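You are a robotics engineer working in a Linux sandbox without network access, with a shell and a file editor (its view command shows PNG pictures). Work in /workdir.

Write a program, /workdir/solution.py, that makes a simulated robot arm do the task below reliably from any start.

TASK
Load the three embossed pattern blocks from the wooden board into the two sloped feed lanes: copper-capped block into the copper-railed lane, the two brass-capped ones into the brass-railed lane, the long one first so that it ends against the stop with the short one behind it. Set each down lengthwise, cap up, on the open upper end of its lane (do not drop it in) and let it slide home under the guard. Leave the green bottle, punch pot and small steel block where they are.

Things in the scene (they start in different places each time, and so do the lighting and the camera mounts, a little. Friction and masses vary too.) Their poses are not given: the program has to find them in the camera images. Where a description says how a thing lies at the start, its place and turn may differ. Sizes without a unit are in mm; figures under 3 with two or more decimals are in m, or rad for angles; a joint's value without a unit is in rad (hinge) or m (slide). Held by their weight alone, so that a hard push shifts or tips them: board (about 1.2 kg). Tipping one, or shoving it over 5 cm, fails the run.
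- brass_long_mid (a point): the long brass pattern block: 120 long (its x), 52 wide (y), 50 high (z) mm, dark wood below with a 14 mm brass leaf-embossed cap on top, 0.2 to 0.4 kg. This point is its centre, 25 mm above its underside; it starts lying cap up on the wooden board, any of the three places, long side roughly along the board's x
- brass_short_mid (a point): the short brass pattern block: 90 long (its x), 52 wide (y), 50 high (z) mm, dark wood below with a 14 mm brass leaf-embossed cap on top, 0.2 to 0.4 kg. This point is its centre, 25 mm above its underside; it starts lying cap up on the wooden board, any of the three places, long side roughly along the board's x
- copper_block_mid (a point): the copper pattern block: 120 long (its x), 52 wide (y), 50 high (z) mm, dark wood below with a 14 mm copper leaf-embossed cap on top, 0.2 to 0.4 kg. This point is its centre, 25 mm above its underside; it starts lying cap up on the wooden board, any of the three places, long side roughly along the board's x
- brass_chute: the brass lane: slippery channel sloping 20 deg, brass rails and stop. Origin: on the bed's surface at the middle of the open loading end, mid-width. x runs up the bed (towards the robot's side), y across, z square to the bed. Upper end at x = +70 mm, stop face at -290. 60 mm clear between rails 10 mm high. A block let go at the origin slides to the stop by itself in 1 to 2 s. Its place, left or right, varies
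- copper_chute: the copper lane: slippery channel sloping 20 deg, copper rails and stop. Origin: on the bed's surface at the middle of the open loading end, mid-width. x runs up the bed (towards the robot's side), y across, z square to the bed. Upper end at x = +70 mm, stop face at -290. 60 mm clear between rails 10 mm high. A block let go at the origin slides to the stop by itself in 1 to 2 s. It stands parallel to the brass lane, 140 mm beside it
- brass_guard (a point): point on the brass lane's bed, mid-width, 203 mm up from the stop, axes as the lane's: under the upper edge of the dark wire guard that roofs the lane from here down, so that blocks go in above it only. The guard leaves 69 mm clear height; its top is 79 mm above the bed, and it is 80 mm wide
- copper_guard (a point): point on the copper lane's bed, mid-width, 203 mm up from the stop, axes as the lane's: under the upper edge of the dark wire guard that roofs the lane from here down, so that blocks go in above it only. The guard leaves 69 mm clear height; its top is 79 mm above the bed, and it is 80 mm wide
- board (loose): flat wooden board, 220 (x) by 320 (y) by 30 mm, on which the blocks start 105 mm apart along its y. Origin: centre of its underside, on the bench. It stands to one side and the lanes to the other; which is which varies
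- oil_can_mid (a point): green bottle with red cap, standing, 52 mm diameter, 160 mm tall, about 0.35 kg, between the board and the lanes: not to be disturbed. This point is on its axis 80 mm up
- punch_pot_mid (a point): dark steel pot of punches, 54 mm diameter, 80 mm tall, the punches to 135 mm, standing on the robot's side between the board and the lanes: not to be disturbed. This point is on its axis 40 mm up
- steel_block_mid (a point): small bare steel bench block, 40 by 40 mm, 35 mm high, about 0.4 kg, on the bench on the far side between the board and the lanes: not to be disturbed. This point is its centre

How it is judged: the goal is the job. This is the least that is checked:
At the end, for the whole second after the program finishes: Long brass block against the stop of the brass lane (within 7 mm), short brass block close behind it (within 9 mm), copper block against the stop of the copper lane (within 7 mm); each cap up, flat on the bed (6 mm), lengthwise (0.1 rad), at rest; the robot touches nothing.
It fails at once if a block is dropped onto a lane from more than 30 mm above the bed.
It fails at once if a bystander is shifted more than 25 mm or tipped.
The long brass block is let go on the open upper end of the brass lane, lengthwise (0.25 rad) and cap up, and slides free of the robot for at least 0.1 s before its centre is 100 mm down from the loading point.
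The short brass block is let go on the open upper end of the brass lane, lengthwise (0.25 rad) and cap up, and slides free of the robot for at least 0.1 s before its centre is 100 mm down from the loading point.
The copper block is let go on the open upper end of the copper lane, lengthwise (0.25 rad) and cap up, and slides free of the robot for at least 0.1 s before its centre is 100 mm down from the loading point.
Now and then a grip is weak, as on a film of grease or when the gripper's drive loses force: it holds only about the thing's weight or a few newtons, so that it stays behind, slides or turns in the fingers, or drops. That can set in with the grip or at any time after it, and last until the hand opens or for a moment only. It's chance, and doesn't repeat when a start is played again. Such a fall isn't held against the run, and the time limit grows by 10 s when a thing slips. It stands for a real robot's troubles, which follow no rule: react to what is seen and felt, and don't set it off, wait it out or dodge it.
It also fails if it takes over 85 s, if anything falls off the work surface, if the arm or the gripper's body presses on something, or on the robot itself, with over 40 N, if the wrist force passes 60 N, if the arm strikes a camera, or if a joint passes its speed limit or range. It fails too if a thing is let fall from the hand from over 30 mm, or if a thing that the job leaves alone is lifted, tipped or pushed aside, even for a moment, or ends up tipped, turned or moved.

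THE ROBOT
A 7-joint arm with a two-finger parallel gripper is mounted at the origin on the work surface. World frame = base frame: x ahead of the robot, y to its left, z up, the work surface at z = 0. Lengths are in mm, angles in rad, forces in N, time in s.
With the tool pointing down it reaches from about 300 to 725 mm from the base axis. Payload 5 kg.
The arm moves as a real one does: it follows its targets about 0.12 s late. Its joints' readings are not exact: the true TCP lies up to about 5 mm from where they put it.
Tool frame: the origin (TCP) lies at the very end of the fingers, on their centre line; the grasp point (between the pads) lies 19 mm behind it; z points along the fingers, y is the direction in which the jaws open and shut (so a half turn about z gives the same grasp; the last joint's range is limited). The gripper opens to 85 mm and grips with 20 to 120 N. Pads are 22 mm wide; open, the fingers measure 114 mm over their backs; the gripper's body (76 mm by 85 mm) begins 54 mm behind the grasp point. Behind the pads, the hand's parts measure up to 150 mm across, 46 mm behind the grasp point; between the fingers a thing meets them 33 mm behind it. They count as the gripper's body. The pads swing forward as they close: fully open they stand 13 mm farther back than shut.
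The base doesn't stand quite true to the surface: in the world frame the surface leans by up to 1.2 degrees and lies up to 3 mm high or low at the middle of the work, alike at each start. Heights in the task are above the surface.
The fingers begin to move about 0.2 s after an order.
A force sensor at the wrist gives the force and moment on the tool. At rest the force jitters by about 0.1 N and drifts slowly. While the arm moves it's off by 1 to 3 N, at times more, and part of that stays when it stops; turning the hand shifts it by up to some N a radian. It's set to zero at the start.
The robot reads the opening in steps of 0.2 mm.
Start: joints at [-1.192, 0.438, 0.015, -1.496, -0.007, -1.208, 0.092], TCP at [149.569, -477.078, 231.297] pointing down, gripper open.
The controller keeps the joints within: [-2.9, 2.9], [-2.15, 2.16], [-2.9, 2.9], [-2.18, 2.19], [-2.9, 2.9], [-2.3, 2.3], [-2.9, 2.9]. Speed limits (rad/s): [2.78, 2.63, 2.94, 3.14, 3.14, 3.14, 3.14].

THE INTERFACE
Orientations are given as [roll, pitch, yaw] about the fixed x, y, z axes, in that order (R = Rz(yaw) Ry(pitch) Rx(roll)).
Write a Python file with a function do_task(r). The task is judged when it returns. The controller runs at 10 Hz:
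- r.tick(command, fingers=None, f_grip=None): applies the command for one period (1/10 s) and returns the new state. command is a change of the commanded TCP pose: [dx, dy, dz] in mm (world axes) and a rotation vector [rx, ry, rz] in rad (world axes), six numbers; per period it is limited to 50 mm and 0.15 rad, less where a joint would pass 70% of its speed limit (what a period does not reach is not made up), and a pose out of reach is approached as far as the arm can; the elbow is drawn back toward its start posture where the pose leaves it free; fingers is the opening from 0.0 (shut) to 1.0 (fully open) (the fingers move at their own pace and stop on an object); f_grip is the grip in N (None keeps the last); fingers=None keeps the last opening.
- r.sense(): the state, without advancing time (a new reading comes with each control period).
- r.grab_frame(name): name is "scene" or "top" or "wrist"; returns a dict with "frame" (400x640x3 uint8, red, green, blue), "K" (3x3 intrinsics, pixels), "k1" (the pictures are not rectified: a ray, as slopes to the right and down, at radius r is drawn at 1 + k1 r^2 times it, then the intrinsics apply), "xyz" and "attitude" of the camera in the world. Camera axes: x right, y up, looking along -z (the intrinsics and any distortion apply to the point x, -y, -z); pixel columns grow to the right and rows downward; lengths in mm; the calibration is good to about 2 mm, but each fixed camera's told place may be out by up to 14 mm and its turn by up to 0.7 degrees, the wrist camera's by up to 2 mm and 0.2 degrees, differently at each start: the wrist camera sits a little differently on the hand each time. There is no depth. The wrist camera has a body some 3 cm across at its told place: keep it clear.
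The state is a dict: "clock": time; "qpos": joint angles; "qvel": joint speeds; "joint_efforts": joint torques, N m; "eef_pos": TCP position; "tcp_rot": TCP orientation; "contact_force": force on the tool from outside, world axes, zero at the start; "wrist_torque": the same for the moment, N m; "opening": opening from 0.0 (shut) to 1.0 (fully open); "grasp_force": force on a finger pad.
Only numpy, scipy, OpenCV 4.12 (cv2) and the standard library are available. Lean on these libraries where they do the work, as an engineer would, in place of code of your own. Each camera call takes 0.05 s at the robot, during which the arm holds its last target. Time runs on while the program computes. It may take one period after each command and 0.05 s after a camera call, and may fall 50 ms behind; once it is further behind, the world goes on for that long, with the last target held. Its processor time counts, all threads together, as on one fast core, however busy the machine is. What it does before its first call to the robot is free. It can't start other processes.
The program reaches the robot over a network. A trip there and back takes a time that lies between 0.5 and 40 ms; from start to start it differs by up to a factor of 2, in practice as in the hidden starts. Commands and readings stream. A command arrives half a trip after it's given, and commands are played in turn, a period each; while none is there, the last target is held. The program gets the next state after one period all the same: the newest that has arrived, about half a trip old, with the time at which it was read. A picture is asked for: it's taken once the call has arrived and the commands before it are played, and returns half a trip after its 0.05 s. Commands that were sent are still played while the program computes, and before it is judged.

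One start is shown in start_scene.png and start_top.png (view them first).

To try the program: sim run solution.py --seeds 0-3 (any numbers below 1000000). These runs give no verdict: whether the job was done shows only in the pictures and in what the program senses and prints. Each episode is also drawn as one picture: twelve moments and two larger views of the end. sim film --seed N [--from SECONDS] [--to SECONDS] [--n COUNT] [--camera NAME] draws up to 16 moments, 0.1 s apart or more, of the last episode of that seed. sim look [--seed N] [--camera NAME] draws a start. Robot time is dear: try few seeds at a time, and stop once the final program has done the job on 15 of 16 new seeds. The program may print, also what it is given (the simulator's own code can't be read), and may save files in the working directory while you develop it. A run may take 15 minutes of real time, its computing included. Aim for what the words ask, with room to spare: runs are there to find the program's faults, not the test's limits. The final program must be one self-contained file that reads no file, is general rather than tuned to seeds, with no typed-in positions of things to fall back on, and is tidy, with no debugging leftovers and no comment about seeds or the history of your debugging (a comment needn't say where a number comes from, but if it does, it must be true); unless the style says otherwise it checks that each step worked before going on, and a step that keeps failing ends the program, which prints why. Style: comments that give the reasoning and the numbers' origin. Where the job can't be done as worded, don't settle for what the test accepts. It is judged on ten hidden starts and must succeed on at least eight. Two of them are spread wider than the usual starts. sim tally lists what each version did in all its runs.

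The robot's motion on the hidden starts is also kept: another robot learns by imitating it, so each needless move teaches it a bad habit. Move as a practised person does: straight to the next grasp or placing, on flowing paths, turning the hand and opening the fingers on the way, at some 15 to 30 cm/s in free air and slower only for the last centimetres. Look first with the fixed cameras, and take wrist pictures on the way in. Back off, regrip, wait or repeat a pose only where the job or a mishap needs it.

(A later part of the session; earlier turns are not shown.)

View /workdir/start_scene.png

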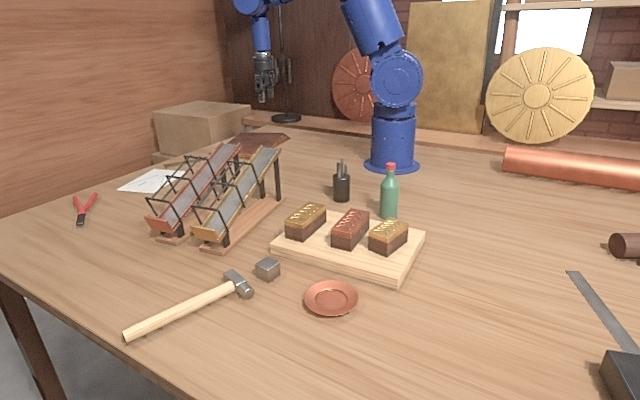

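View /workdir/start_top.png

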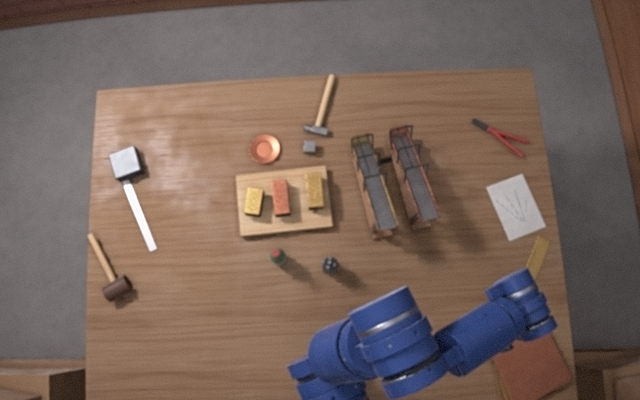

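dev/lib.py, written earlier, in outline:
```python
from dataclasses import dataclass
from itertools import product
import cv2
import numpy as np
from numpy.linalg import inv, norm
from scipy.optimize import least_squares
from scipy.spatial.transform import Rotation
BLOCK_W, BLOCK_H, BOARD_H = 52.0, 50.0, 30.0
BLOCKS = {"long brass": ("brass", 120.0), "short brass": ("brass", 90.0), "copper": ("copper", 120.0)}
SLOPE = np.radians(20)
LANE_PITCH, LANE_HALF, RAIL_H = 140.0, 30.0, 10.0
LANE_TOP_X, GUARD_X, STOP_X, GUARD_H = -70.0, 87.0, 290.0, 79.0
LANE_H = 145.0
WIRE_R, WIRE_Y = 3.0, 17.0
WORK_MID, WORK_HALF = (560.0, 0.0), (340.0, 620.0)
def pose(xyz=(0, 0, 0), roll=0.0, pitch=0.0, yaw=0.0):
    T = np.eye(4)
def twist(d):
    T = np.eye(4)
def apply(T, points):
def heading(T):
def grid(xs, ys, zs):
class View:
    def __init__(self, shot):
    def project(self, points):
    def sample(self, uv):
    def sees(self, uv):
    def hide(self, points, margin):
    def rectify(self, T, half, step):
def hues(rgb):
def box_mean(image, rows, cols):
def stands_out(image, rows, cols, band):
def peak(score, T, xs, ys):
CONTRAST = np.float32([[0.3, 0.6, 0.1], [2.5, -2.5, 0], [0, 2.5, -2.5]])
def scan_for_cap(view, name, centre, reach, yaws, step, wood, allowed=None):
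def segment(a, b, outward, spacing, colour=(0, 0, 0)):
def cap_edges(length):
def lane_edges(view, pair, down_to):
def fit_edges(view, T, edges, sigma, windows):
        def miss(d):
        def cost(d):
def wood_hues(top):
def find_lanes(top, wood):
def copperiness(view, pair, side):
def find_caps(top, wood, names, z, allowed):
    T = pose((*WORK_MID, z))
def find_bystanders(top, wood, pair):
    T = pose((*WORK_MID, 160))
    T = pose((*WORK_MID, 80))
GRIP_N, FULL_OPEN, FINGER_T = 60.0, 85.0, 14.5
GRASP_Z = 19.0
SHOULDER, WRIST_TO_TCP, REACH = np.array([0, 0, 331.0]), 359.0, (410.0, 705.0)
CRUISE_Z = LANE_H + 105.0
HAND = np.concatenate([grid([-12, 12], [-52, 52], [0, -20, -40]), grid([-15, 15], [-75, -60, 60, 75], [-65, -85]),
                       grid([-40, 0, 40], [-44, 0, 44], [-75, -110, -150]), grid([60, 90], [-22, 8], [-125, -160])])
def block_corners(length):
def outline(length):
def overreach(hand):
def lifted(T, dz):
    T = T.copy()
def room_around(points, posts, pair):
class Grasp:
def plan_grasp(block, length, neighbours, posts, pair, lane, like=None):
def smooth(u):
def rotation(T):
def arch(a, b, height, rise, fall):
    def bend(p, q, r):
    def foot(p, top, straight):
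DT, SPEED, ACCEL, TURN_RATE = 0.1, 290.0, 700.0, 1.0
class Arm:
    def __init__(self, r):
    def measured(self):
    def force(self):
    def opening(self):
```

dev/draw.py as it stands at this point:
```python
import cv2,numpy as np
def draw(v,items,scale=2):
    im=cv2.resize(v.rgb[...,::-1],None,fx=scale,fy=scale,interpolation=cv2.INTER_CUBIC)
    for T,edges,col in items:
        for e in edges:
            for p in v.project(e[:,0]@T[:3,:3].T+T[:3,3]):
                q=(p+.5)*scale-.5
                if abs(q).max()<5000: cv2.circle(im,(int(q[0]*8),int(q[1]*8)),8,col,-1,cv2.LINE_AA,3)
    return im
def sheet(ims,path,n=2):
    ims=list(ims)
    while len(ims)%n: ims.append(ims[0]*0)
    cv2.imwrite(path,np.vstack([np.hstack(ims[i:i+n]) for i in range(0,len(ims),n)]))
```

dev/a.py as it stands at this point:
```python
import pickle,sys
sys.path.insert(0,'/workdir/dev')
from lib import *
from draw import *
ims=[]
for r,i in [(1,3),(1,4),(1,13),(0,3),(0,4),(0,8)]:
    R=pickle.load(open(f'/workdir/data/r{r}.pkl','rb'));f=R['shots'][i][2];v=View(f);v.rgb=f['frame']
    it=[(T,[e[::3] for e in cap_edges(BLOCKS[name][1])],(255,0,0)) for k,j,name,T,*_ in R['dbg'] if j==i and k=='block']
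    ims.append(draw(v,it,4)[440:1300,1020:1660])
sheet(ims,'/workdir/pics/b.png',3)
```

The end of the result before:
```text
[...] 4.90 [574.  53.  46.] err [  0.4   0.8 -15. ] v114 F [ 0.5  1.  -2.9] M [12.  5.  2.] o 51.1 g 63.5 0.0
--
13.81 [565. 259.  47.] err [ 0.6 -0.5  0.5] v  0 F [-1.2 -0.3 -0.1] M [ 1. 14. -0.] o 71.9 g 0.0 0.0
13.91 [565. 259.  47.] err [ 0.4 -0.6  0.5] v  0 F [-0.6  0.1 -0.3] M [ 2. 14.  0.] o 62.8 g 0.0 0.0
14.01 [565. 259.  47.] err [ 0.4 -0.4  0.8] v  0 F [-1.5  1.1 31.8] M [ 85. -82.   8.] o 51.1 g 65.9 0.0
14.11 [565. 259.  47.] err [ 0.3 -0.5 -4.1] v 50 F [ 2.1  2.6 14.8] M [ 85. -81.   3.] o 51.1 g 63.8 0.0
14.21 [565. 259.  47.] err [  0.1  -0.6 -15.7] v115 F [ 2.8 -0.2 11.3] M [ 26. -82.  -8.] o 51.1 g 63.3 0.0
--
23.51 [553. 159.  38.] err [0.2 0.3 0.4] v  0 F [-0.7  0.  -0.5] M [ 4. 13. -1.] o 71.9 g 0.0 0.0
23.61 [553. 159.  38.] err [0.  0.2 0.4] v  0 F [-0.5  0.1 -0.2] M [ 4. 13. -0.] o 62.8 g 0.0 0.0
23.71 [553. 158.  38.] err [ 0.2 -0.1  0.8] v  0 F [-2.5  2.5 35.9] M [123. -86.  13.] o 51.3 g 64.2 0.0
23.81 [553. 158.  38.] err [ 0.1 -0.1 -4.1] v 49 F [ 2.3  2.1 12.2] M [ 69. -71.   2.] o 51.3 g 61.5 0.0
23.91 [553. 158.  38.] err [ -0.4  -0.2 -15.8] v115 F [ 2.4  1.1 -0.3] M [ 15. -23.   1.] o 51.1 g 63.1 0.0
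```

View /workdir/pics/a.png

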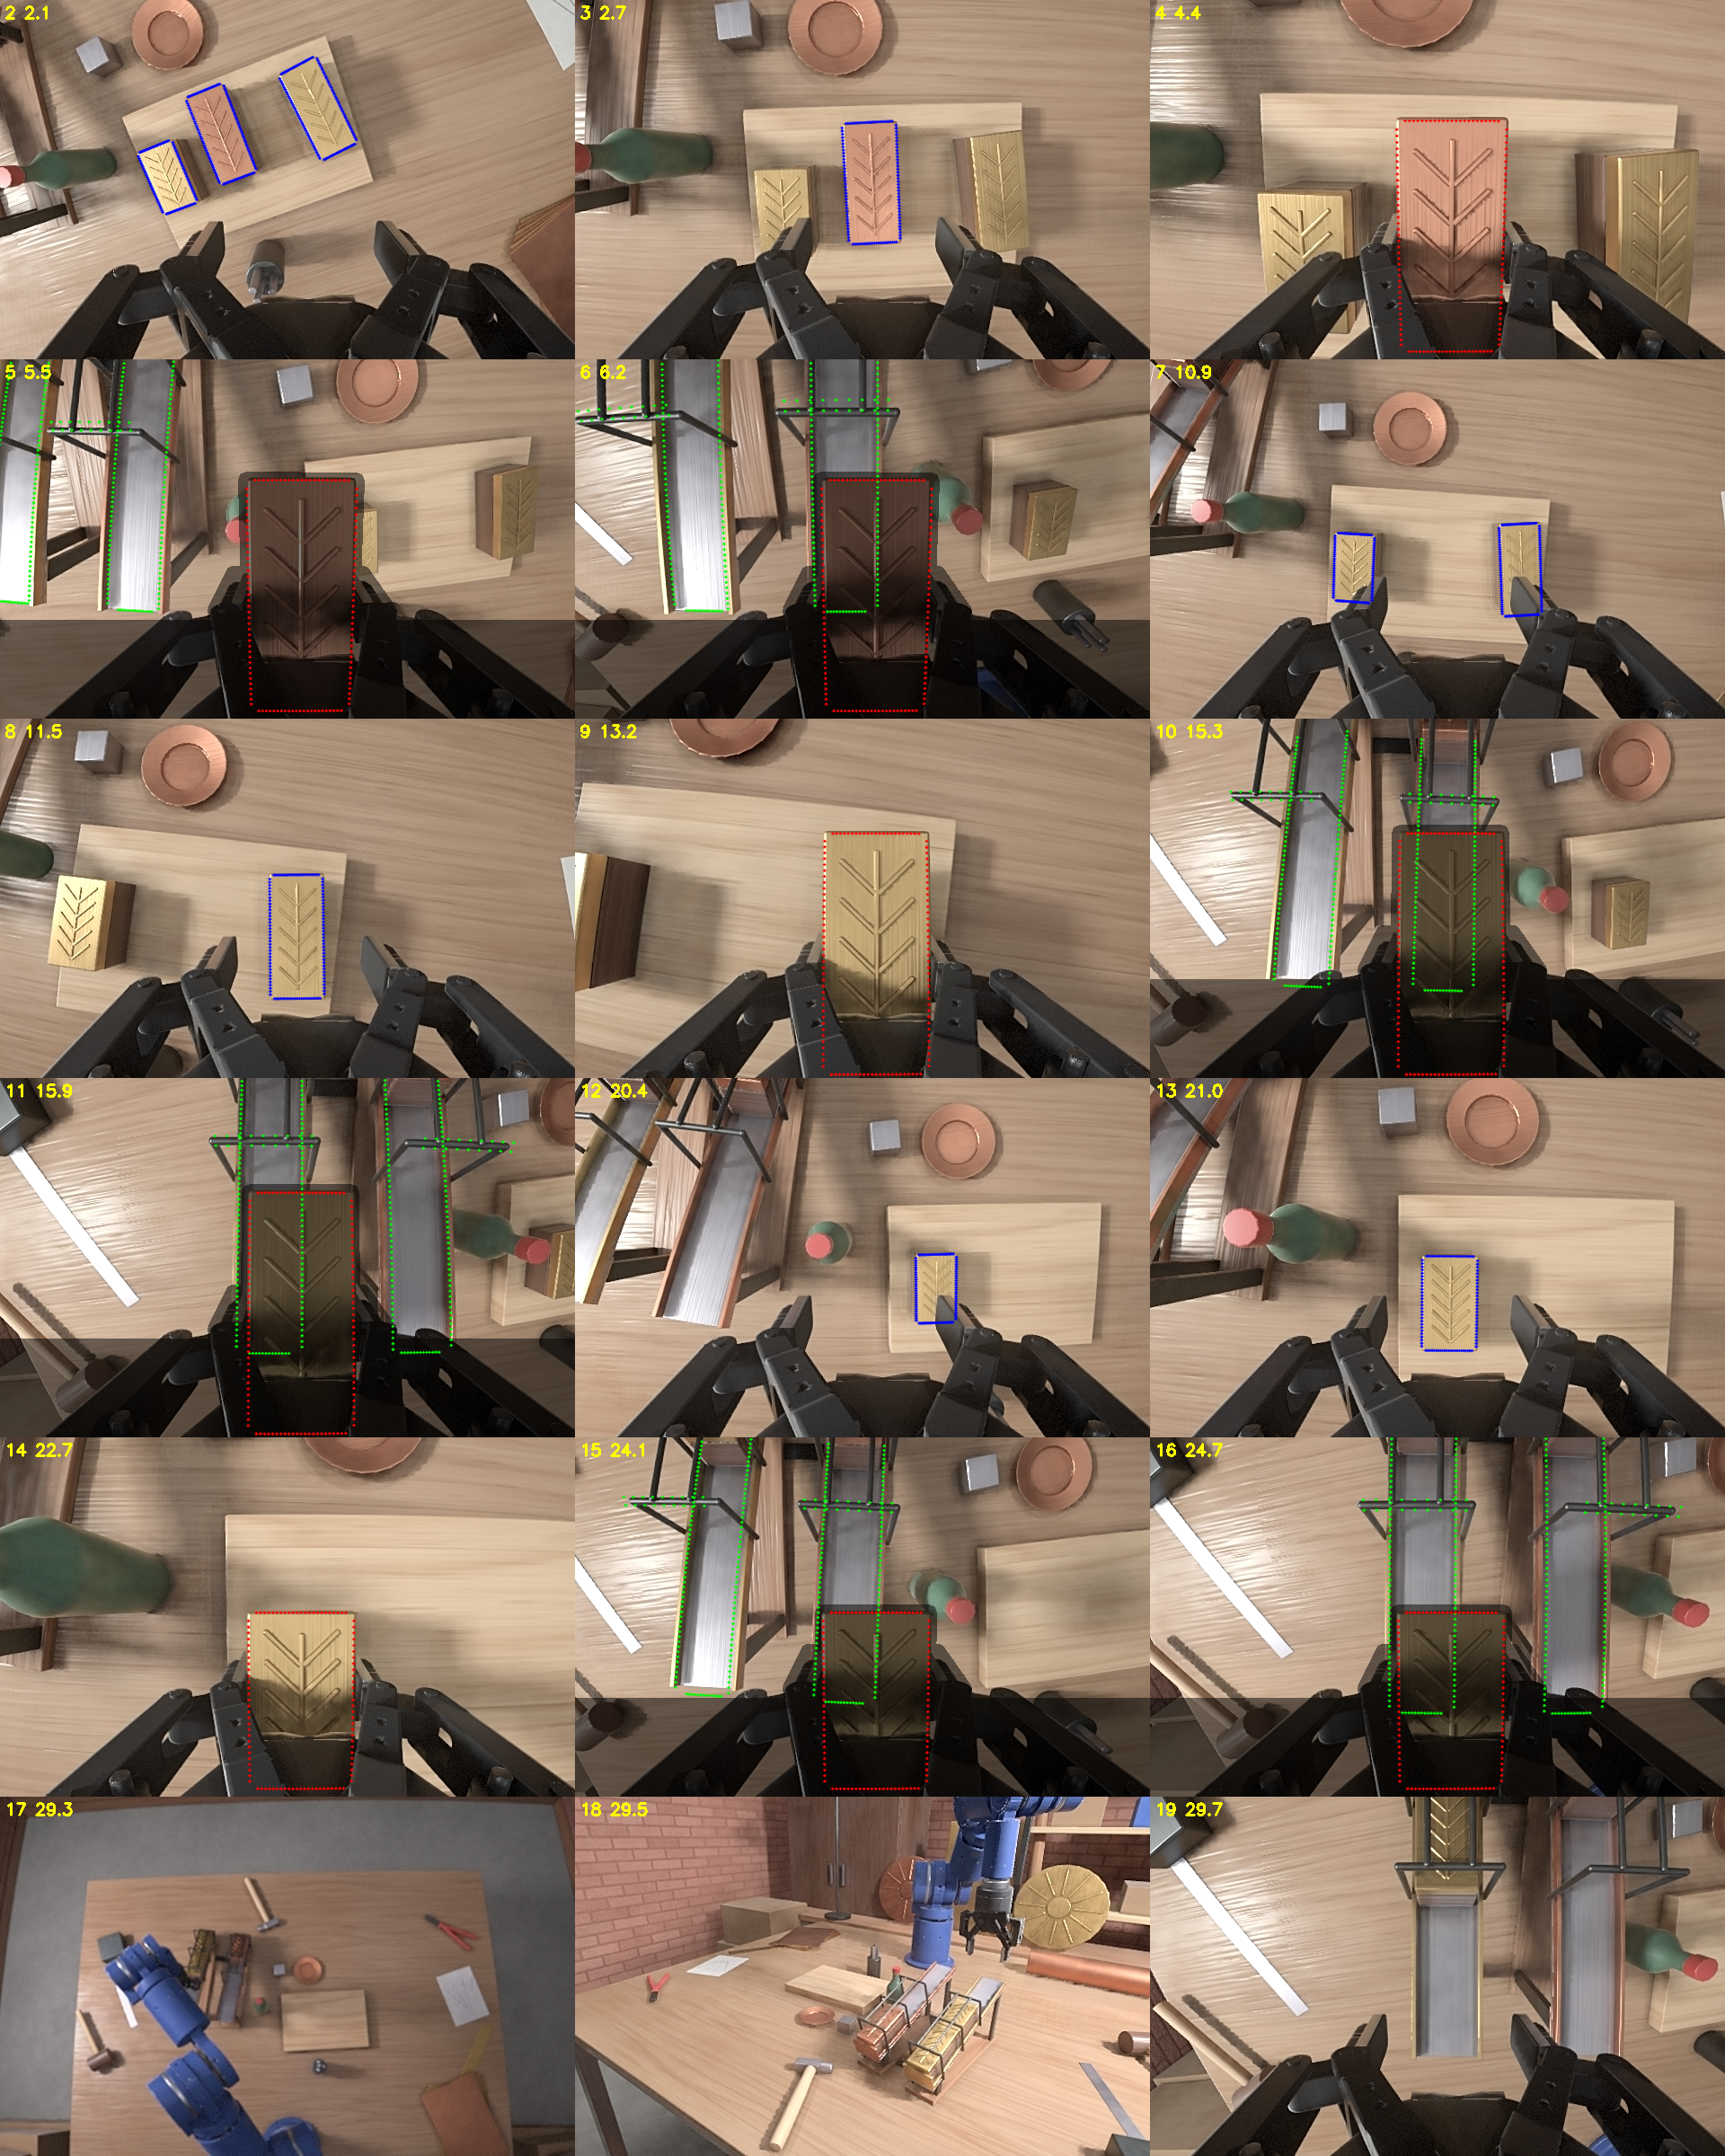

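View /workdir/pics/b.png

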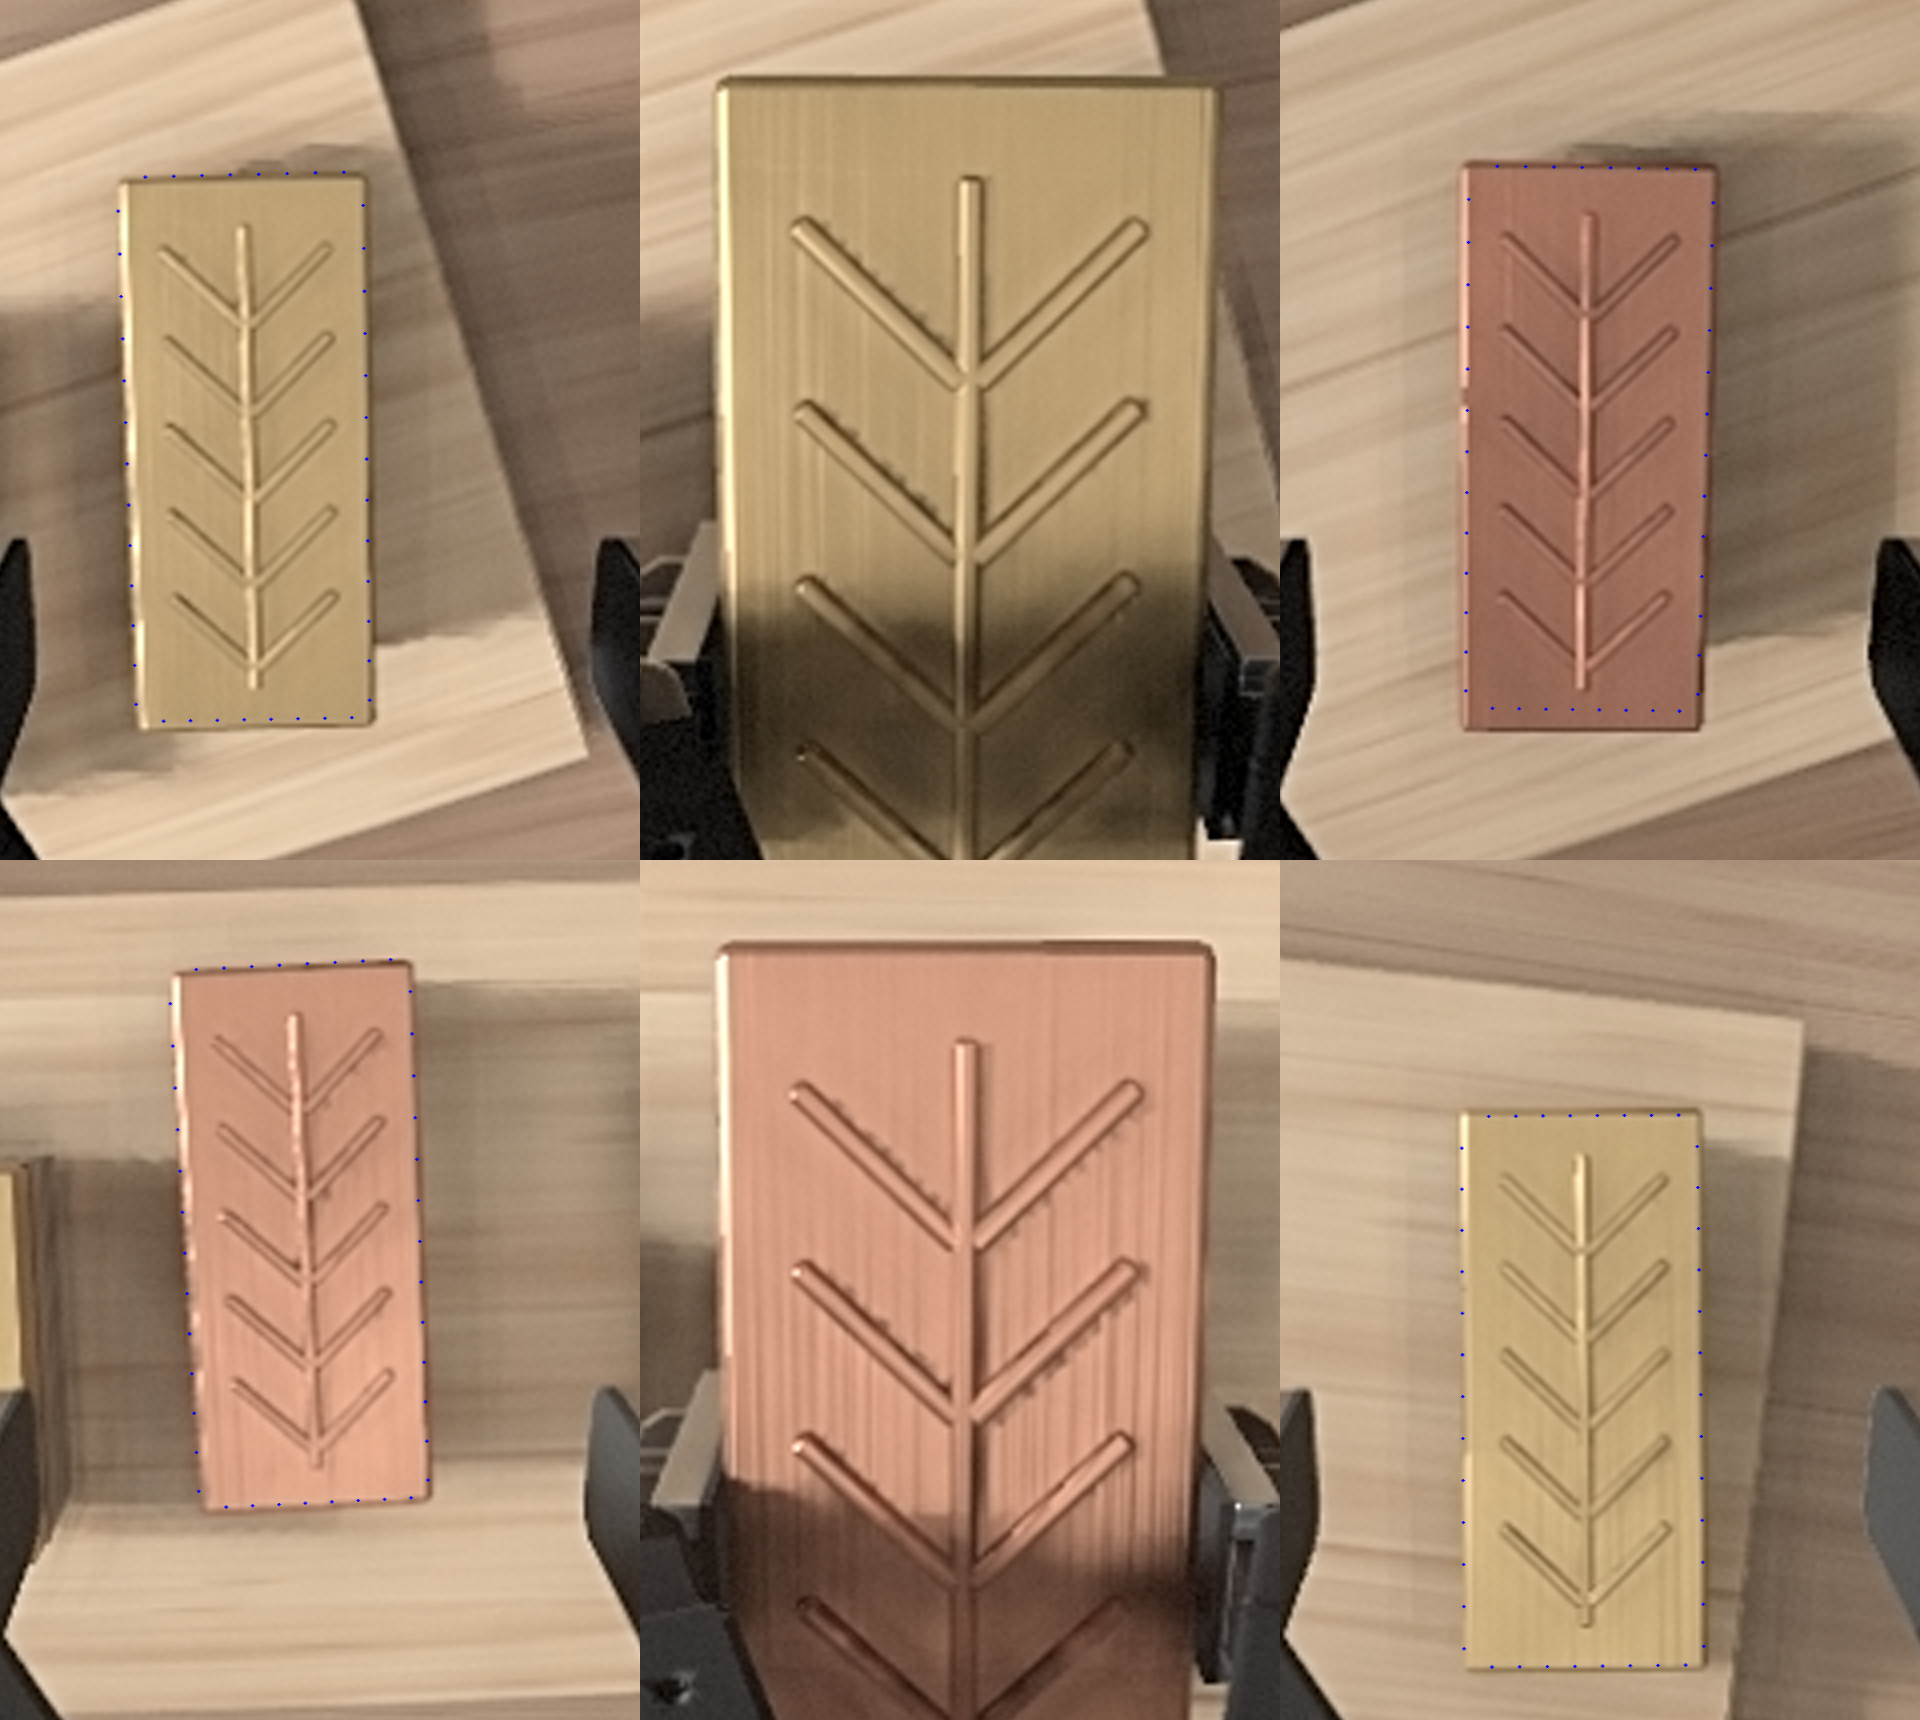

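```bash
cd /workdir; cat > dev/a.py <<'E'
import pickle,time,sys
sys.path.insert(0,'/workdir/dev')
from lib import *
from draw import *
np.set_printoptions(precision=2,suppress=True,linewidth=200)
def meas(v,T,e,w=3):
    uv=v.project(apply(T,e[:,0]));al=v.project(apply(T,e[:,0]+e[:,1]))-uv;al/=norm(al,axis=1,keepdims=True)+1e-9
    n=al[:,::-1]*(1,-1);n*=np.sign((n*(v.project(apply(T,e[:,0]+e[:,2]))-uv)).sum(1))[:,None]
    st=np.arange(-w-2,w+3);L=uv[:,None]+n[:,None]*st[:,None];p=v.sample(L);s=((p[:,2:]-p[:,:-2])*e[:,None,3]).sum(2);vis=v.sees(L).all(1)
    pk=1+s[:,1:-1].argmax(1);lo,mid,hi=(s[np.arange(len(pk)),pk+k] for k in(-1,0,1))
    ok=vis&(mid>.08)&(mid>=lo)&(mid>=hi);off=st[1:-1][pk]+.5*(hi-lo)/np.maximum(2*mid-lo-hi,1e-6)
    return ok,n[ok],(uv*n).sum(1)[ok]+off[ok]
def wire(a,b,r,eye):
    a,b=np.array(a,float),np.array(b,float);c=np.cross(b-a,eye-a);c/=norm(c)
    return [np.stack(np.broadcast_arrays(np.linspace(a,b,10)+s*r*c,(b-a)/norm(b-a),s*c,np.array([.15,.3,.05])),1) for s in(-1,1)]
def model(v,T,g):
    bx,bz,br,wy,wz,wr,py,b2,hw,rh=g;eye=apply(inv(T),v.T[:3,3]);E=[]
    for m in(-70,70):
        for s in(-1,1):
            E.append(segment((-64,0,0),(75,0,0),(0,s,0),7,(2,0,-2)));E[-1][:,0]+=(0,m+s*hw,rh if s*(eye[1]-m-s*30)>0 else 0)
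            E+=wire((100,m+s*wy,wz),(165,m+s*wy,wz),wr,eye)+wire((bx,m+s*py,20),(bx,m+s*py,62),br,eye)
        E.append(segment((-70,m-18,0),(-70,m+18,0),(-1,0,0),3,(2,0,-2)))
        E+=wire((bx,m-32,bz),(bx,m+32,bz),br,eye)+wire((b2,m-32,bz),(b2,m+32,bz),br,eye)
    return np.concatenate(E)
V=[];TT=[]
for k,T in((0,pose((495.4,-242.1,140.4),.01,SLOPE,.042)),(1,pose((527.5,282,144),.01,SLOPE,-.135))):
    d=pickle.load(open(f'/workdir/data/s{k}.pkl','rb'));tags=[t for t,_,_ in d['pics']];i=tags.index('mid')
    for t,f,s in d['pics'][i-3:i+7]:
        v=View(f);v.rgb=f['frame'];v.free[245:,190:260]=0;v.free[245:,410:480]=0;v.free[290:]=0;V.append(v);TT.append(T)
g=np.array([90,72,3,17,76,2.5,38,178,30,10.]);D=np.zeros((len(V),6));sg=np.array([3,3,3,.005,.005,.005])
for w in(6,4,3,2,2):
    M=[meas(v,T@twist(d),model(v,T@twist(d),g),w) for v,T,d in zip(V,TT,D)]
    def f(x):
        r=[]
        for v,T,d,(ok,n,t) in zip(V,TT,x[10:].reshape(-1,6),M):
            r+=[(v.project(apply(T@twist(d),model(v,T,x[:10])[ok,0]))*n).sum(1)-t,d/sg]
        return np.concatenate(r)
    S=np.zeros((len(f(np.r_[g,D.ravel()])),10+D.size),bool);S[:,:10]=1;o=0
    for i,m in enumerate(M): S[o:o+len(m[2])+6,10+6*i:16+6*i]=1;o+=len(m[2])+6
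    x=least_squares(f,np.r_[g,D.ravel()],loss='soft_l1',f_scale=.5,x_scale=np.r_[np.ones(10),np.tile(sg,len(V))],jac_sparsity=S,max_nfev=15).x
    g,D=x[:10],x[10:].reshape(-1,6);print(g,np.median(abs(f(x))))
for T,d in zip(TT,D): U=T@twist(d);print(U[:3,3],np.degrees(rotation(U).as_euler('xyz')))
sheet([draw(V[i],[(TT[i]@twist(D[i]),[model(V[i],TT[i],g)],(0,255,0))],3)[:900,400:1400] for i in(3,4,13,14)],'/workdir/pics/a.png')
E
OMP_NUM_THREADS=1 python3 dev/a.py
```

View /workdir/pics/a.png

```text
[ 88.65  66.43   2.69  16.02  71.08   2.27  37.32 174.08  29.91   5.51] 0.2702134004173047
[ 88.63  66.26   2.68  15.99  70.49   2.25  37.3  173.78  29.86   4.84] 0.24048704643431051
[ 88.61  66.36   2.7   15.99  70.38   2.27  37.29 173.72  29.85   4.72] 0.22896007316163036
[ 88.52  66.4    2.69  15.98  70.34   2.27  37.31 173.66  29.84   4.61] 0.22817869989086148
[ 88.5   66.35   2.69  15.99  70.26   2.27  37.31 173.64  29.83   4.49] 0.22861763642683286
[ 498.91 -242.86  150.07] [ 0.63 19.96  2.23]
[ 499.67 -242.41  148.05] [ 0.85 19.68  2.34]
[ 499.91 -242.26  147.25] [ 0.88 19.53  2.34]
[ 499.92 -242.26  147.11] [ 1.02 19.52  2.39]
[ 500.1  -241.07  143.98] [ 1.54 18.88  2.4 ]
[ 498.38 -242.25  145.17] [ 1.46 18.96  2.35]
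[ 498.56 -242.14  145.14] [ 1.58 19.1   2.37]
[ 499.16 -241.91  145.54] [ 1.68 19.34  2.49]
[ 499.99 -241.36  144.66] [ 1.42 18.98  2.39]
[ 500.51 -241.2   144.06] [ 1.19 18.99  2.44]
[529.55 282.67 151.28] [ 1.31 20.03 -7.79]
[529.77 282.56 150.51] [ 1.45 20.07 -7.73]
[529.88 282.4  150.12] [ 1.44 20.06 -7.72]
[529.96 282.35 149.9 ] [ 1.53 20.1  -7.7 ]
[529.89 282.29 149.33] [ 1.88 19.53 -7.74]
[529.05 281.57 147.04] [ 1.99 19.91 -7.86]
[529.29 281.65 147.49] [ 2.   19.72 -7.87]
[529.58 281.87 148.93] [ 2.01 19.58 -7.81]
[529.47 281.95 149.91] [ 2.12 19.69 -7.7 ]
[529.53 282.49 150.08] [ 1.62 19.61 -7.83]
```

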